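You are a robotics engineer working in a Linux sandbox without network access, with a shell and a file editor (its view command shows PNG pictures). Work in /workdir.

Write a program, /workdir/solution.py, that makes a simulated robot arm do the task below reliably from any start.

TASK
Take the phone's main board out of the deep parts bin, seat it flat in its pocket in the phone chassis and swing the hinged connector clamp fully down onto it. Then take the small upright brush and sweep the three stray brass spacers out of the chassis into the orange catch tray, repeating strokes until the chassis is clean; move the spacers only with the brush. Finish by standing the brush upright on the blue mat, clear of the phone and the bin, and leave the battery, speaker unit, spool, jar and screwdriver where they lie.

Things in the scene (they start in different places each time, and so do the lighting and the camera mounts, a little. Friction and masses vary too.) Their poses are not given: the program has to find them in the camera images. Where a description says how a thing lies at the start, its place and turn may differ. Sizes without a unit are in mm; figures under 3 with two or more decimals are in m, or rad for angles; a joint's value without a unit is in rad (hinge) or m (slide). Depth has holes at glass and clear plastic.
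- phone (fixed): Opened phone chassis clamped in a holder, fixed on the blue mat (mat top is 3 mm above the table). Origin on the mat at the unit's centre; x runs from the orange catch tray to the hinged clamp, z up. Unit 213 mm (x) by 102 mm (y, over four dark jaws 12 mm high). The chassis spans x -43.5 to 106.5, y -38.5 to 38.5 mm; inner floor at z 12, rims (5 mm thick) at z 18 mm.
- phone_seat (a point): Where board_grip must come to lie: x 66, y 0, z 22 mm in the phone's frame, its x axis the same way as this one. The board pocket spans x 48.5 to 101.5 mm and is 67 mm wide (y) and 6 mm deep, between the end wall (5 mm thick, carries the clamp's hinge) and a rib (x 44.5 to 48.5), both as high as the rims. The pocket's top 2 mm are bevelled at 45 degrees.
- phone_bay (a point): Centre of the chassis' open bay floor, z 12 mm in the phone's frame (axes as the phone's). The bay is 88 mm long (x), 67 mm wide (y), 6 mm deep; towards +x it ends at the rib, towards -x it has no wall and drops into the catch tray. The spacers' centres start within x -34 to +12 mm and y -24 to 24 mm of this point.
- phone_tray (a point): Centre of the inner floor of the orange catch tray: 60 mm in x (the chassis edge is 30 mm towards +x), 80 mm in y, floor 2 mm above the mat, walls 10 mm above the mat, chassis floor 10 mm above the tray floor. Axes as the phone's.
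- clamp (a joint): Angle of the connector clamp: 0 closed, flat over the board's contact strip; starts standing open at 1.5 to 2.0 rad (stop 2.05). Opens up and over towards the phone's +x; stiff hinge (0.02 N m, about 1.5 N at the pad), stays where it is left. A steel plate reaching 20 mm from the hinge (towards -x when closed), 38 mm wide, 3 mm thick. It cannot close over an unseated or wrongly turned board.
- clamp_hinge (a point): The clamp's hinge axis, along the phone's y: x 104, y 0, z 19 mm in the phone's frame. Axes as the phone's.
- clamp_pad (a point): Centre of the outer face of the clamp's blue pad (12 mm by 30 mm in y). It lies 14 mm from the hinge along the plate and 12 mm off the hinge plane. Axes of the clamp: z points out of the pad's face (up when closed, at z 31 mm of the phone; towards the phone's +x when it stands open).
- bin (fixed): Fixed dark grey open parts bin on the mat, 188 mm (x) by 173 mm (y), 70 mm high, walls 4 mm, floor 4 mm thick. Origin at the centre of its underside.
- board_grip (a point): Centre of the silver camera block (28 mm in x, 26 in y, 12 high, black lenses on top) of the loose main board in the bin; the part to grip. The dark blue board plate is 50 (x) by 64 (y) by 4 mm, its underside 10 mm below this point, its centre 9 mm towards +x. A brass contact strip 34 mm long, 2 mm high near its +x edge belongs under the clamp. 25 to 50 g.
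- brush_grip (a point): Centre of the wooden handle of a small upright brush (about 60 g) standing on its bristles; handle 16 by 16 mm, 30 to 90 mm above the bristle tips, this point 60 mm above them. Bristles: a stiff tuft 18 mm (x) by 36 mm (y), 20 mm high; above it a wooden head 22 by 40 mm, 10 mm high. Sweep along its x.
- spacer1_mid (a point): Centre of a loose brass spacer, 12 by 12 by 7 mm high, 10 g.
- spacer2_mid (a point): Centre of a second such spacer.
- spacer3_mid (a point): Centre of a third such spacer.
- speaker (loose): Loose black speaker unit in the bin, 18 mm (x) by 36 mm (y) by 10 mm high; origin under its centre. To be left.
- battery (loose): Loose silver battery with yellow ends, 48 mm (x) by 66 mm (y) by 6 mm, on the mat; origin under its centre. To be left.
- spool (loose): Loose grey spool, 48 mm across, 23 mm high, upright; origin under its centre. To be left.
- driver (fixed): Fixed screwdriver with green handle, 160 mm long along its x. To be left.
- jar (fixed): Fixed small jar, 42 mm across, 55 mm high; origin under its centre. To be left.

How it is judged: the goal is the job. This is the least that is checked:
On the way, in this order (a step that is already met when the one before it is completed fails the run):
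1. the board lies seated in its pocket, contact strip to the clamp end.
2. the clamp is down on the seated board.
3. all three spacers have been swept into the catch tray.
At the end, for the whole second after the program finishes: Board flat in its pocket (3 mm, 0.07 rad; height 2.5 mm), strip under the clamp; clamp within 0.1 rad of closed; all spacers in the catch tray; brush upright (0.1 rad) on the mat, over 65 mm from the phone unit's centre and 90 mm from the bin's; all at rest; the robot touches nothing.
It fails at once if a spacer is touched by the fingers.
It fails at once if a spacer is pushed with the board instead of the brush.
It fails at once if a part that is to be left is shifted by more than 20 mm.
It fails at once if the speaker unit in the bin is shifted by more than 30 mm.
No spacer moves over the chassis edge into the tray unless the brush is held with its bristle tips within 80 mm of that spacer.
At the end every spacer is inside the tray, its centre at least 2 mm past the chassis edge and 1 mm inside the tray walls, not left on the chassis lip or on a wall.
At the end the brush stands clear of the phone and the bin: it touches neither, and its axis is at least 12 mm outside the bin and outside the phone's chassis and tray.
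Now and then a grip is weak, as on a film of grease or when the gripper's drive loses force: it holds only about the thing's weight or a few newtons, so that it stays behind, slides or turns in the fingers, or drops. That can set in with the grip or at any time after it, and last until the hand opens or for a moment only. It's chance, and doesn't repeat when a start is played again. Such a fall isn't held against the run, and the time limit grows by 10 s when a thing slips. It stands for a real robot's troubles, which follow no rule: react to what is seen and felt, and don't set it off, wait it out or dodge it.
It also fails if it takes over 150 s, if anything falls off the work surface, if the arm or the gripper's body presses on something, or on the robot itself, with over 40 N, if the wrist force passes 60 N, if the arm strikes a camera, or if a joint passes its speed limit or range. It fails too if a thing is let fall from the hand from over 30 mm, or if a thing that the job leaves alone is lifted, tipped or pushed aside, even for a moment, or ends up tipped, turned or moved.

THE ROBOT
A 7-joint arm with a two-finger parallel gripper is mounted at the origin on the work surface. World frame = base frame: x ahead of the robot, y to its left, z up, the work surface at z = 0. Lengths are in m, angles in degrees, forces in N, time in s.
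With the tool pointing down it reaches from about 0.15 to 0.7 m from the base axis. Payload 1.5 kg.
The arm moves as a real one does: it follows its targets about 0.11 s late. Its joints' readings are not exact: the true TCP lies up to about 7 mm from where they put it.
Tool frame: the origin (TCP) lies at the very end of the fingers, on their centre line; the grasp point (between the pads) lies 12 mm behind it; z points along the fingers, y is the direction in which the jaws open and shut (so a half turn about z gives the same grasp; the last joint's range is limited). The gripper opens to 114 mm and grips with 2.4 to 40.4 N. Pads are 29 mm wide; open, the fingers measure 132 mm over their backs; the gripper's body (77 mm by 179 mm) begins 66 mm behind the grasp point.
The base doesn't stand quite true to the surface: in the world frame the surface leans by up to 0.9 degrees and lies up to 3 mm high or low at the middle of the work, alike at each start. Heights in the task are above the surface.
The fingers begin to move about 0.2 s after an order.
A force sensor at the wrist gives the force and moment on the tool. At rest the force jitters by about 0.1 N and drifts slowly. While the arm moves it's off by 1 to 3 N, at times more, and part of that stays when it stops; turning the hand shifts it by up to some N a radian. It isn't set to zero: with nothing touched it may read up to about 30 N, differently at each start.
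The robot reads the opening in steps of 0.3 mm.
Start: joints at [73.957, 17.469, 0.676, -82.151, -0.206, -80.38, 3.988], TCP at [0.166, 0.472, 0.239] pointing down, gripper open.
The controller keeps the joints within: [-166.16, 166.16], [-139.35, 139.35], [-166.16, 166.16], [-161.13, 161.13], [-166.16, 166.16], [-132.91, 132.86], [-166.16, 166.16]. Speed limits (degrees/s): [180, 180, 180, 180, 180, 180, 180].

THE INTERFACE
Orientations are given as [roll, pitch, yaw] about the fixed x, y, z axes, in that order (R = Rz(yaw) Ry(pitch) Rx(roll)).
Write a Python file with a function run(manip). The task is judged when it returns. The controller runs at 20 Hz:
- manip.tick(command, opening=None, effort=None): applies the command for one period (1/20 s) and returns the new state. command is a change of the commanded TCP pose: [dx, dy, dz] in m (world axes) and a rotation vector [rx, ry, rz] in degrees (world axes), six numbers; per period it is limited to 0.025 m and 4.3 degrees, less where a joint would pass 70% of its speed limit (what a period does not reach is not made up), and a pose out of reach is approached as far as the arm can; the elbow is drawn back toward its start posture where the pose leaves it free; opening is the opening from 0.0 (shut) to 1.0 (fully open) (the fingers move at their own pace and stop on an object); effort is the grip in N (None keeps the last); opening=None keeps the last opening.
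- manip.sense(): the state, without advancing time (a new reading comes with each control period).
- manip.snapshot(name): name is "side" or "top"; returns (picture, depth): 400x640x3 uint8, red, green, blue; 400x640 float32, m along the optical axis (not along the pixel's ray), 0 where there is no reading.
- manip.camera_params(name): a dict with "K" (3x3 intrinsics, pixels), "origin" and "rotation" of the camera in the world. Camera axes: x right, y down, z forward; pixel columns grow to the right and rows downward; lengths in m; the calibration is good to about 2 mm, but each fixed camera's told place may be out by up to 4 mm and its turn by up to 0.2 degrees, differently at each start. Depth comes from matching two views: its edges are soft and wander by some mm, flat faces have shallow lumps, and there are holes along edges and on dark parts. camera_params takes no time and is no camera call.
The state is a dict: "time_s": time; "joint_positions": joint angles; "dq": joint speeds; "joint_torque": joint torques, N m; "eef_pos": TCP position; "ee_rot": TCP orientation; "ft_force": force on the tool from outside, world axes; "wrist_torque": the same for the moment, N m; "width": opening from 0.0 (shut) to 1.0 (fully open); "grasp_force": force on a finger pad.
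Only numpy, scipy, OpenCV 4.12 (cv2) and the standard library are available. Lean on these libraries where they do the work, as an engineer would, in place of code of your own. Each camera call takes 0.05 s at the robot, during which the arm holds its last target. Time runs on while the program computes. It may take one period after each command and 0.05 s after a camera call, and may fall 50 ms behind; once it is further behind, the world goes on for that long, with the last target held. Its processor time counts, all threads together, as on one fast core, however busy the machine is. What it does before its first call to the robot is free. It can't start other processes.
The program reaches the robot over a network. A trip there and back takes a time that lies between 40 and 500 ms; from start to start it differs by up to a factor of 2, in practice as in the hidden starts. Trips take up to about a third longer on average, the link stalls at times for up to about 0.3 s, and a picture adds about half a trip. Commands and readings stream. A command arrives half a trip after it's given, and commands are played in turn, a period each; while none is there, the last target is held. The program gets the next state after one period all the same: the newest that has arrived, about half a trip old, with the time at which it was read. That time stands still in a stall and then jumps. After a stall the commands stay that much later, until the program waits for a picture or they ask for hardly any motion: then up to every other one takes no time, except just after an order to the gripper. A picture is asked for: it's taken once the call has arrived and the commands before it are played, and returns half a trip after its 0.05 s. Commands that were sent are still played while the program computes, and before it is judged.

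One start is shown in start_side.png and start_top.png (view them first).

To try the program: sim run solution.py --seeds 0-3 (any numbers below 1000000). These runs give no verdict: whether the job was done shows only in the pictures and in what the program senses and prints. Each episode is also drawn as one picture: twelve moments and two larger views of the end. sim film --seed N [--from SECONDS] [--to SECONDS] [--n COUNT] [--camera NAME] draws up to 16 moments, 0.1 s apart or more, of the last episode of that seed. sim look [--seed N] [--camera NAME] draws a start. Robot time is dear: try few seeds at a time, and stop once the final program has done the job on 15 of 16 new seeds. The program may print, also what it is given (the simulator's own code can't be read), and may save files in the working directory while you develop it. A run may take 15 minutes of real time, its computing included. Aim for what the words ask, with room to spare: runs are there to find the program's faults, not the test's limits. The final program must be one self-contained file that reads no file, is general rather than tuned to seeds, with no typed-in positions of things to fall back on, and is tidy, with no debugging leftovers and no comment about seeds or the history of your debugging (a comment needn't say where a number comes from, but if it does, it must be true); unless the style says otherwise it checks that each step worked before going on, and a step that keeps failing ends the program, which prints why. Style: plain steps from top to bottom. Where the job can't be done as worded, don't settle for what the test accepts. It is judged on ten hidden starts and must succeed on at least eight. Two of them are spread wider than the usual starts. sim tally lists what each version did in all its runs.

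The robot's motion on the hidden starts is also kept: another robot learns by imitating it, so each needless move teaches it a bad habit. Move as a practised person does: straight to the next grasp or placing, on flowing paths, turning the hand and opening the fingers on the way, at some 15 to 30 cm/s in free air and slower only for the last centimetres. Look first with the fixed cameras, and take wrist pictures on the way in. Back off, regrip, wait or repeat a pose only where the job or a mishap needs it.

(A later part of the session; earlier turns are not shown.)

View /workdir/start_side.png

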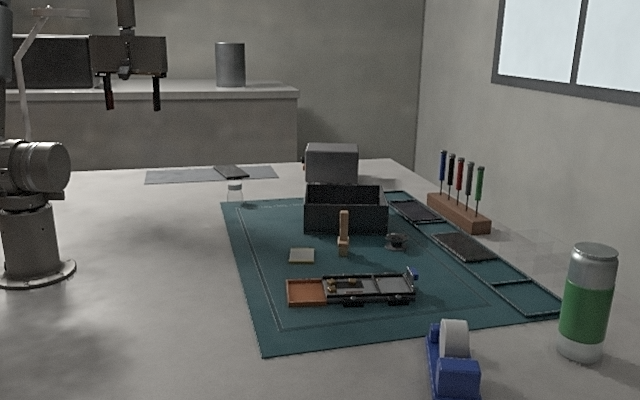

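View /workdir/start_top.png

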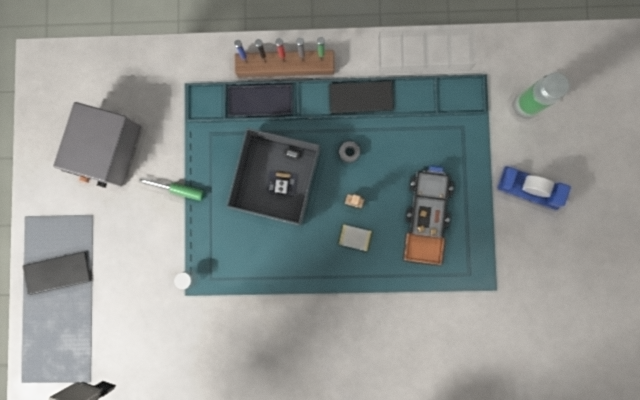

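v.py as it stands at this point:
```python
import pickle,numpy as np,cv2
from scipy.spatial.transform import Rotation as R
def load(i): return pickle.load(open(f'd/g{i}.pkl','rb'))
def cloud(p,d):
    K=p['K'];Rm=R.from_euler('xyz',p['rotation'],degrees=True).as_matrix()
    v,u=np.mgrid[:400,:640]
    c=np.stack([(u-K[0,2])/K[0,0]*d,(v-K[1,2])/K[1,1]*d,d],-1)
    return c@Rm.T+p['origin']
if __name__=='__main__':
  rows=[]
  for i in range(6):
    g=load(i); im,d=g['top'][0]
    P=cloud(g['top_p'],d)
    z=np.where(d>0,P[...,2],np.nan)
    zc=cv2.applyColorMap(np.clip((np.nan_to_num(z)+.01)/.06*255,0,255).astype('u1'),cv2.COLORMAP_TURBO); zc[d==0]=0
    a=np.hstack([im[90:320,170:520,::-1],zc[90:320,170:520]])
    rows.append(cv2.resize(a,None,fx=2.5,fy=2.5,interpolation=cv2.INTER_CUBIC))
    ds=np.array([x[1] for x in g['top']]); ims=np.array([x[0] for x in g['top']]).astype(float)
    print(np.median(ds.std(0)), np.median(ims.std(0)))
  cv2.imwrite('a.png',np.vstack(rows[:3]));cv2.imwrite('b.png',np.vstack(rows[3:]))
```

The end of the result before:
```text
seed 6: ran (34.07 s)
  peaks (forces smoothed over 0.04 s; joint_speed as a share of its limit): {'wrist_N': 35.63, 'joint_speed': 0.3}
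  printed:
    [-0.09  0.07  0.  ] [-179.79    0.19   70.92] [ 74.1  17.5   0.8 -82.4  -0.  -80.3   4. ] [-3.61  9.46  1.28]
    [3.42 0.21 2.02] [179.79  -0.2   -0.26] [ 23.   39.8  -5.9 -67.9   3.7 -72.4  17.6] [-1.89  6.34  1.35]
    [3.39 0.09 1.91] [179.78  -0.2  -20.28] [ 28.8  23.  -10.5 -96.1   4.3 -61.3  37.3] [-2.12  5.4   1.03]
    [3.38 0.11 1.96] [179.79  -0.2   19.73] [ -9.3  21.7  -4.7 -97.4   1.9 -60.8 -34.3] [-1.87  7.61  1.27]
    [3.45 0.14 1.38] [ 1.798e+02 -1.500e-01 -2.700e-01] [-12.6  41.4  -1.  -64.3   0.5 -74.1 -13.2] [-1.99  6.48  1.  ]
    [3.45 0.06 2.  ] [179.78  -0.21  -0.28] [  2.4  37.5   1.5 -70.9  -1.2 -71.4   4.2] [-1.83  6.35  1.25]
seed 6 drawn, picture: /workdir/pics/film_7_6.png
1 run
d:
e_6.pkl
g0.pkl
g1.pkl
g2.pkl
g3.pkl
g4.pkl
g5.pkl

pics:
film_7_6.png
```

```bash
cd /workdir; cat > v3.py <<'E'
from v import *
g=pickle.load(open('d/e_6.pkl','rb'))
def proj(p,X):
    K=p['K'];Rm=R.from_euler('xyz',p['rotation'],degrees=True).as_matrix()
    q=(X-p['origin'])@Rm@K.T; return q[...,:2]/q[...,2:]
rows=[]
for sh in g['shots']:
    r=[]
    for n in ('top','side'):
        s=sh['s'];Rt=R.from_euler('xyz',s['ee_rot'],degrees=True)
        c=proj(g[n+'_p'],s['eef_pos']+[0,0,.05]).round().astype(int)
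        im=cv2.getRectSubPix(sh[n][0],(141,141),tuple(map(float,c)))
        im=(255*(im/255.)**.7).astype('u1')
        im=cv2.resize(im,None,fx=4,fy=4,interpolation=cv2.INTER_CUBIC)
        w=s['width']*.057
        for q in [(a*.0385,b*.0895,-.078) for a in(-1,1) for b in (-1,1)]+[(a*.0145,b*w,0) for a in(-1,1) for b in (-1,1)]:
            u=(proj(g[n+'_p'],s['eef_pos']+Rt.apply(q))-c+70.5)*4-.5
            cv2.circle(im,tuple(u.round().astype(int)),2,(0,255,0),-1)
        r.append(im)
    rows.append(np.hstack(r))
cv2.imwrite('a.png',np.hstack([np.vstack(rows[:3]),np.vstack(rows[3:])])[...,::-1])
L=g['log']
for p,r,s in L[10:60:3]+L[-150:]:print(round(s['time_s'],2),(p*1e3).round(1),(s['eef_pos']*1e3).round(1),s['ft_force'].round(1),round(s['width'],3))
E
python3 v3.py
```

View /workdir/a.png

View /workdir/pics/film_7_6.png

```text
2.0 [184.3 456.9 230.2] [162.2 471.7 236.5] [-3.8  9.6  1.2] 0.999
2.14 [197.  448.5 226.5] [162.2 471.7 236.5] [-3.9  9.6  1.1] 0.999
2.27 [212.1 438.4 222.1] [165.3 470.6 237.1] [-3.7  9.6  1.1] 0.923
2.43 [229.2 427.  217.2] [173.8 466.5 236.2] [-4.   9.6  0.9] 0.771
2.6 [248.1 414.4 211.7] [184.4 459.5 233.3] [-3.7  9.4  1.8] 0.605
2.73 [268.6 400.7 205.8] [193.9 453.1 230.5] [-2.9  9.8  0.3] 0.484
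2.88 [290.4 386.2 199.5] [208.8 443.2 226.2] [-4.2  9.2  0.3] 0.45
3.03 [313.3 371.  192.9] [225.  432.4 221.5] [-4.5  9.5  0.7] 0.45
3.14 [336.8 355.3 186.1] [237.9 423.7 218.1] [-2.8 11.4  1.6] 0.45
3.33 [360.9 339.3 179.1] [263.  407.  212.8] [-2.9  9.6  1.9] 0.45
3.49 [385.2 323.1 172.1] [285.4 392.1 205.5] [-2.9  9.1  0.6] 0.45
3.65 [409.5 306.9 165.1] [309.1 376.4 197.7] [-3.7  8.7  0.9] 0.45
3.79 [433.4 291.  158.2] [330.9 361.5 190.7] [-2.7  9.4  1.4] 0.45
3.91 [456.7 275.4 151.4] [348.4 347.9 184. ] [-2.9  9.5  0.6] 0.45
4.07 [479.3 260.4 144.9] [372.4 330.8 177. ] [-3.4  7.9  1.1] 0.45
4.23 [500.7 246.2 138.7] [397.4 315.4 169.4] [-2.6  9.2  1.1] 0.45
4.4 [520.7 232.8 132.9] [424.4 297.1 161.7] [-1.6  9.5  0.8] 0.45
24.72 [270.   0.  15.] [2.748e+02 2.000e-01 7.890e+01] [-2.5  6.7  1.9] 0.004
24.77 [270.   0.  15.] [274.8   0.3  69.1] [-3.1  6.   1.4] 0.004
24.82 [270.   0.  15.] [274.7   0.5  59.2] [-2.3  5.9  2.1] 0.004
24.91 [270.   0.  15.] [274.5   1.   46.9] [-0.8  6.1  2.4] 0.004
24.96 [270.   0.  15.] [274.7   1.7  40.3] [-0.9  6.2  1.3] 0.004
24.98 [270.   0.  15.] [274.8   2.1  36.7] [-1.4  6.3  0.9] 0.004
25.03 [270.   0.  15.] [275.1   2.5  30. ] [-1.9  6.9  0.8] 0.004
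25.12 [270.   0.  15.] [275.4   2.   21.7] [-1.1  7.3  1. ] 0.004
25.17 [270.   0.  15.] [275.3   1.3  19.3] [-1.2  7.4  0.7] 0.004
25.22 [270.   0.  15.] [275.    0.7  18.2] [-1.7  6.8  1. ] 0.004
25.27 [270.    0.   14.8] [274.8   0.5  17.8] [-1.6  6.5  1.3] 0.004
25.32 [270.    0.   14.6] [2.747e+02 2.000e-01 1.760e+01] [-1.8  6.7  1.6] 0.004
25.34 [270.    0.   14.4] [2.745e+02 1.000e-01 1.750e+01] [-1.7  6.5  1.5] 0.004
25.34 [270.    0.   14.2] [2.745e+02 1.000e-01 1.750e+01] [-1.7  6.5  1.5] 0.004
25.38 [270.   0.  14.] [274.4  -0.   17.4] [-1.5  6.6  1.3] 0.004
25.43 [270.    0.   13.8] [ 2.743e+02 -1.000e-01  1.730e+01] [-1.6  6.9  1.4] 0.004
25.57 [270.    0.   13.6] [273.8  -0.   17.1] [-1.6  6.5  1.1] 0.004
25.63 [270.    0.   13.4] [273.5  -0.   17. ] [-1.9  6.6  1. ] 0.004
25.68 [270.    0.   13.2] [273.4   0.   16.9] [-1.7  6.6  1.3] 0.004
25.72 [270.   0.  13.] [273.2   0.   16.9] [-1.6  6.6  1.1] 0.004
25.76 [270.    0.   12.8] [2.731e+02 1.000e-01 1.690e+01] [-1.7  6.6  1.3] 0.004
25.81 [270.    0.   12.6] [2.73e+02 1.00e-01 1.68e+01] [-1.7  6.8  1.1] 0.004
25.85 [270.    0.   12.4] [2.729e+02 1.000e-01 1.680e+01] [-1.7  6.6  1.2] 0.004
25.9 [270.    0.   12.2] [2.728e+02 1.000e-01 1.670e+01] [-1.7  6.7  1.3] 0.004
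25.95 [270.   0.  12.] [2.727e+02 1.000e-01 1.660e+01] [-1.8  6.6  1.2] 0.004
26.01 [270.    0.   11.8] [2.725e+02 1.000e-01 1.650e+01] [-1.8  6.6  1.2] 0.004
26.01 [270.    0.   11.6] [2.725e+02 1.000e-01 1.650e+01] [-1.8  6.6  1.2] 0.004
26.12 [270.    0.   11.4] [2.727e+02 1.000e-01 1.610e+01] [-1.7  6.6  1.2] 0.004
26.18 [270.    0.   11.2] [2.728e+02 1.000e-01 1.590e+01] [-1.7  6.5  1. ] 0.004
26.23 [270.   0.  11.] [2.73e+02 1.00e-01 1.57e+01] [-1.6  6.7  1.2] 0.004
26.27 [270.    0.   10.8] [2.73e+02 1.00e-01 1.55e+01] [-1.5  6.4  1.2] 0.004
26.32 [270.    0.   10.6] [2.732e+02 2.000e-01 1.540e+01] [-2.   6.7  1.1] 0.004
26.36 [270.    0.   10.4] [2.732e+02 2.000e-01 1.530e+01] [-1.7  6.6  1. ] 0.004
26.36 [270.    0.   10.2] [2.732e+02 2.000e-01 1.530e+01] [-1.7  6.6  1. ] 0.004
26.41 [270.   0.  10.] [2.733e+02 2.000e-01 1.510e+01] [-1.8  6.6  1.3] 0.004
26.46 [270.    0.    9.8] [2.734e+02 2.000e-01 1.490e+01] [-1.7  6.5  1.1] 0.004
26.54 [270.    0.    9.6] [2.736e+02 2.000e-01 1.470e+01] [-1.9  6.7  1.4] 0.004
26.59 [270.    0.    9.4] [2.737e+02 2.000e-01 1.450e+01] [-1.7  6.5  1.2] 0.004
26.68 [270.    0.    9.2] [2.739e+02 2.000e-01 1.420e+01] [-2.   6.7  1.3] 0.004
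26.73 [270.   0.   9.] [2.74e+02 2.00e-01 1.40e+01] [-1.6  6.6  1.3] 0.004
26.77 [270.    0.    8.8] [274.    0.3  13.9] [-1.7  6.6  1.5] 0.004
26.82 [270.    0.    8.6] [274.2   0.3  13.7] [-1.7  6.6  1.4] 0.004
26.87 [270.    0.    8.4] [274.2   0.3  13.6] [-1.8  6.5  1.6] 0.004
26.87 [270.    0.    8.2] [274.2   0.3  13.6] [-1.8  6.5  1.6] 0.004
26.92 [270.   0.   8.] [274.3   0.3  13.4] [-1.8  6.6  1.1] 0.004
26.97 [270.    0.    7.8] [274.3   0.3  13.2] [-1.6  6.6  1.2] 0.004
27.07 [270.    0.    7.6] [2.739e+02 2.000e-01 1.260e+01] [-1.9  6.4  1.3] 0.004
27.12 [270.    0.    7.4] [2.738e+02 2.000e-01 1.240e+01] [-1.6  6.5  1.2] 0.004
27.16 [270.    0.    7.2] [2.737e+02 2.000e-01 1.220e+01] [-1.7  6.6  1.2] 0.004
27.21 [270.   0.   7.] [2.736e+02 2.000e-01 1.200e+01] [-2.   6.1  1.3] 0.004
27.25 [270.    0.    6.8] [2.736e+02 2.000e-01 1.180e+01] [-1.9  6.4  1.6] 0.004
27.3 [270.    0.    6.6] [2.735e+02 2.000e-01 1.160e+01] [-1.8  6.5  1.6] 0.004
27.35 [270.    0.    6.4] [2.735e+02 2.000e-01 1.140e+01] [-1.7  6.1  1.5] 0.004
27.43 [270.    0.    6.2] [2.735e+02 2.000e-01 1.110e+01] [-1.8  6.6  1.1] 0.004
27.48 [270.   0.   6.] [2.734e+02 2.000e-01 1.090e+01] [-1.9  6.6  1.4] 0.004
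27.52 [270.    0.    5.8] [2.734e+02 2.000e-01 1.070e+01] [-1.8  6.6  1.2] 0.004
27.57 [270.    0.    5.6] [2.734e+02 2.000e-01 1.050e+01] [-1.9  6.7  1.2] 0.004
27.62 [270.    0.    5.4] [2.734e+02 2.000e-01 1.030e+01] [-1.6  6.4  1.3] 0.004
27.68 [270.    0.    5.2] [2.734e+02 2.000e-01 1.000e+01] [-1.6  6.4  1.3] 0.004
27.73 [270.   0.   5.] [2.734e+02 2.000e-01 9.800e+00] [-2.   6.5  1.3] 0.004
27.76 [270.    0.    4.8] [2.734e+02 2.000e-01 9.700e+00] [-1.7  6.5  1.1] 0.004
27.81 [270.    0.    4.6] [2.734e+02 2.000e-01 9.500e+00] [-1.8  6.5  1.3] 0.004
27.86 [270.    0.    4.4] [2.734e+02 2.000e-01 9.300e+00] [-2.   6.7  1.1] 0.004
27.93 [270.    0.    4.2] [2.734e+02 2.000e-01 9.000e+00] [-2.   6.3  1.2] 0.004
27.98 [270.   0.   4.] [2.734e+02 2.000e-01 8.800e+00] [-1.7  6.2  1.3] 0.004
28.02 [270.    0.    3.8] [2.734e+02 2.000e-01 8.700e+00] [-1.6  6.5  1.4] 0.004
28.04 [270.    0.    3.6] [2.734e+02 2.000e-01 8.600e+00] [-1.8  6.6  1.3] 0.004
28.09 [270.    0.    3.4] [2.734e+02 2.000e-01 8.400e+00] [-1.9  6.8  1.5] 0.004
28.18 [270.    0.    3.2] [2.734e+02 2.000e-01 8.000e+00] [-1.7  6.7  1.4] 0.004
28.23 [270.   0.   3.] [2.734e+02 2.000e-01 7.800e+00] [-1.9  6.5  1.1] 0.004
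28.27 [270.    0.    2.8] [2.734e+02 2.000e-01 7.600e+00] [-1.9  6.7  1.5] 0.004
28.32 [270.    0.    2.6] [2.734e+02 2.000e-01 7.400e+00] [-1.5  6.6  1.3] 0.004
28.38 [270.    0.    2.4] [2.734e+02 2.000e-01 7.200e+00] [-1.7  6.5  1.4] 0.004
28.43 [270.    0.    2.2] [2.734e+02 2.000e-01 7.000e+00] [-1.6  6.8  1.3] 0.004
28.48 [270.   0.   2.] [2.734e+02 2.000e-01 6.800e+00] [-1.6  6.8  1.3] 0.004
28.52 [270.    0.    1.8] [2.734e+02 2.000e-01 6.600e+00] [-1.8  6.7  1.4] 0.004
28.57 [270.    0.    1.6] [2.734e+02 2.000e-01 6.400e+00] [-1.8  6.6  1.2] 0.004
28.62 [270.    0.    1.4] [2.734e+02 2.000e-01 6.200e+00] [-1.8  6.4  1.1] 0.004
28.65 [270.    0.    1.2] [2.734e+02 2.000e-01 6.100e+00] [-1.9  6.6  1. ] 0.004
28.68 [270.   0.   1.] [2.734e+02 2.000e-01 6.000e+00] [-1.9  6.3  1.1] 0.004
28.73 [270.    0.    0.8] [2.734e+02 2.000e-01 5.800e+00] [-1.9  6.5  0.8] 0.004
28.83 [270.    0.    0.6] [2.734e+02 2.000e-01 5.400e+00] [-1.7  6.4  0.9] 0.004
28.88 [270.    0.    0.4] [2.734e+02 2.000e-01 5.200e+00] [-1.9  6.4  1.2] 0.004
28.93 [2.7e+02 0.0e+00 2.0e-01] [2.734e+02 2.000e-01 5.000e+00] [-2.   6.5  1. ] 0.004
28.98 [270.   0.  -0.] [2.734e+02 2.000e-01 4.800e+00] [-1.9  6.6  1.1] 0.004
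29.02 [ 2.7e+02  0.0e+00 -2.0e-01] [2.734e+02 2.000e-01 4.600e+00] [-1.9  6.7  1.1] 0.004
29.05 [270.    0.   -0.4] [2.734e+02 2.000e-01 4.500e+00] [-1.9  6.4  1. ] 0.004
29.1 [270.    0.   -0.6] [2.734e+02 2.000e-01 4.300e+00] [-1.7  6.5  0.9] 0.004
29.15 [270.    0.   -0.8] [2.734e+02 2.000e-01 4.100e+00] [-2.   6.3  1. ] 0.004
29.19 [270.   0.  -1.] [2.734e+02 2.000e-01 4.000e+00] [-1.8  6.4  1.2] 0.004
29.24 [270.    0.   -1.2] [2.734e+02 2.000e-01 3.800e+00] [-1.9  6.3  1.1] 0.004
29.31 [270.    0.   -1.4] [2.734e+02 2.000e-01 3.500e+00] [-2.   6.5  1.3] 0.004
29.36 [270.    0.   -1.6] [2.734e+02 2.000e-01 3.300e+00] [-1.7  6.9  1.2] 0.004
29.41 [270.    0.   -1.8] [2.734e+02 2.000e-01 3.100e+00] [-1.9  6.6  1.4] 0.004
29.42 [270.   0.  -2.] [2.734e+02 2.000e-01 3.100e+00] [-2.   6.5  1.3] 0.004
29.46 [270.    0.   -2.2] [2.734e+02 2.000e-01 2.900e+00] [-1.8  6.6  1.5] 0.004
29.51 [270.    0.   -2.4] [2.734e+02 2.000e-01 2.700e+00] [-2.1  6.7  1.6] 0.004
29.61 [270.    0.   -2.6] [2.734e+02 2.000e-01 2.300e+00] [-1.5  6.6  1.2] 0.004
29.66 [270.    0.   -2.8] [2.734e+02 2.000e-01 2.200e+00] [-1.7  6.7  2.5] 0.004
29.72 [270.   0.  -3.] [2.734e+02 2.000e-01 2.100e+00] [-1.9  6.6  6.6] 0.004
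29.77 [270.    0.   -3.2] [2.734e+02 2.000e-01 2.100e+00] [-2.1  6.7  9.4] 0.004
29.82 [270.    0.   -3.2] [2.734e+02 2.000e-01 2.100e+00] [-1.9  6.6 11.3] 0.004
29.87 [270.    0.   -3.2] [2.734e+02 2.000e-01 2.100e+00] [-2.   6.7 13.2] 0.004
29.92 [270.    0.   -3.2] [2.734e+02 2.000e-01 2.100e+00] [-1.9  6.8 15.4] 0.004
29.94 [270.    0.   -3.2] [2.734e+02 2.000e-01 2.100e+00] [-2.1  6.9 16.3] 0.004
29.99 [270.    0.   -3.2] [2.733e+02 2.000e-01 2.100e+00] [-2.4  6.8 19. ] 0.004
30.04 [270.    0.   -3.2] [2.734e+02 2.000e-01 2.100e+00] [-2.8  7.1 21.2] 0.004
30.12 [270.    0.   -3.2] [2.734e+02 2.000e-01 2.000e+00] [-3.6  6.7 24.2] 0.004
30.18 [270.    0.   -3.2] [2.734e+02 2.000e-01 2.000e+00] [-3.9  7.1 26.8] 0.004
30.23 [270.    0.   -3.2] [2.734e+02 2.000e-01 2.000e+00] [-4.4  7.2 28.8] 0.004
30.27 [270.    0.   -3.2] [2.734e+02 2.000e-01 2.000e+00] [-4.9  7.3 31.2] 0.004
30.32 [270.    0.   -3.2] [2.733e+02 2.000e-01 2.000e+00] [-5.1  7.5 32.9] 0.004
30.37 [270.    0.   -3.2] [2.734e+02 2.000e-01 2.000e+00] [-5.4  7.6 34.9] 0.004
30.42 [270.    0.   -3.2] [2.734e+02 2.000e-01 2.000e+00] [-6.1  7.9 36.6] 0.004
30.45 [270.    0.   -3.2] [2.734e+02 2.000e-01 2.000e+00] [-6.2  7.9 37.1] 0.004
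30.5 [270.    0.   -3.2] [2.733e+02 2.000e-01 2.000e+00] [-6.   7.8 36.4] 0.004
30.55 [270.    0.   -3.2] [2.734e+02 2.000e-01 2.000e+00] [-6.   7.8 37. ] 0.004
30.57 [270.    0.   -3.2] [2.734e+02 2.000e-01 2.000e+00] [-6.1  8.1 36.4] 0.004
30.62 [270.    0.   -3.2] [2.733e+02 2.000e-01 2.000e+00] [-6.   7.9 36.4] 0.004
30.68 [270.    0.   -3.2] [2.734e+02 2.000e-01 2.000e+00] [-6.   7.9 36.7] 0.004
30.77 [270.    0.   -3.2] [2.734e+02 2.000e-01 2.000e+00] [-6.   7.9 36.8] 0.004
30.82 [270.    0.   -3.2] [2.734e+02 2.000e-01 2.000e+00] [-6.   7.7 36.6] 0.004
30.82 [270.    0.   -3.2] [2.734e+02 2.000e-01 2.000e+00] [-6.   7.8 36.5] 0.004
30.84 [270.    0.   -3.2] [2.734e+02 2.000e-01 2.000e+00] [-5.8  8.  36.5] 0.004
30.93 [270.    0.   -3.2] [2.734e+02 2.000e-01 2.000e+00] [-5.8  7.8 36.2] 0.004
31.0 [270.    0.   -3.2] [2.734e+02 2.000e-01 2.000e+00] [-6.1  8.  36.5] 0.004
31.05 [270.    0.   -2.1] [2.733e+02 2.000e-01 2.000e+00] [-6.   8.  36.4] 0.004
31.12 [270.   0.   1.] [2.733e+02 2.000e-01 2.000e+00] [-6.2  7.9 36.5] 0.004
31.18 [270.    0.    5.4] [2.733e+02 2.000e-01 2.000e+00] [-5.9  7.8 36.5] 0.004
31.2 [270.    0.   10.6] [2.733e+02 2.000e-01 2.000e+00] [-6.   7.9 36.4] 0.004
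31.24 [270.    0.   16.2] [2.734e+02 2.000e-01 2.000e+00] [-5.9  7.7 36.4] 0.004
31.29 [270.    0.   21.4] [2.734e+02 2.000e-01 2.000e+00] [-5.9  7.9 36.4] 0.004
31.38 [270.    0.   25.8] [2.734e+02 2.000e-01 2.000e+00] [-6.   8.1 36.8] 0.004
31.43 [270.    0.   28.9] [2.734e+02 2.000e-01 2.000e+00] [-6.1  8.1 36.4] 0.004
31.45 [270.   0.  30.] [2.733e+02 2.000e-01 2.000e+00] [-6.   8.1 36.7] 0.004
31.46 [270.   0.  30.] [2.734e+02 2.000e-01 2.000e+00] [-6.1  8.1 36.4] 0.004
31.51 [270.   0.  30.] [2.734e+02 2.000e-01 2.000e+00] [-6.   7.9 36.4] 0.004
31.56 [270.   0.  30.] [2.733e+02 2.000e-01 2.000e+00] [-6.1  8.  36.6] 0.004
31.67 [270.   0.  30.] [2.733e+02 2.000e-01 2.000e+00] [-5.5  7.8 33.5] 0.004
31.73 [270.   0.  30.] [273.5   0.6   2.3] [-2.6  8.4  0.4] 0.004
31.78 [270.   0.  30.] [271.9  -0.    4.5] [-2.4  6.   0.8] 0.004
31.83 [270.   0.  30.] [ 2.69e+02 -2.00e-01  8.20e+00] [-2.1  6.3  0.4] 0.004
31.88 [270.   0.  30.] [267.4  -0.4  12.8] [-2.5  7.   1.3] 0.004
31.93 [270.   0.  30.] [268.   -0.4  17.8] [-3.1  6.8  0.7] 0.004
31.96 [270.   0.  30.] [268.5  -0.3  20.2] [-2.5  6.7  1.1] 0.004
31.97 [270.   0.  30.] [268.7  -0.3  20.9] [-2.6  6.5  1.2] 0.004
32.02 [270.   0.  30.] [ 2.702e+02 -1.000e-01  2.490e+01] [-2.   7.4  1.6] 0.004
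32.07 [270.   0.  30.] [2.706e+02 2.000e-01 2.780e+01] [-1.6  7.2  2. ] 0.004
32.17 [270.   0.  30.] [271.3   1.   30.1] [-1.9  6.7  1.2] 0.004
32.22 [270.   0.  30.] [271.6   1.   30.6] [-2.2  6.2  0.9] 0.004
```

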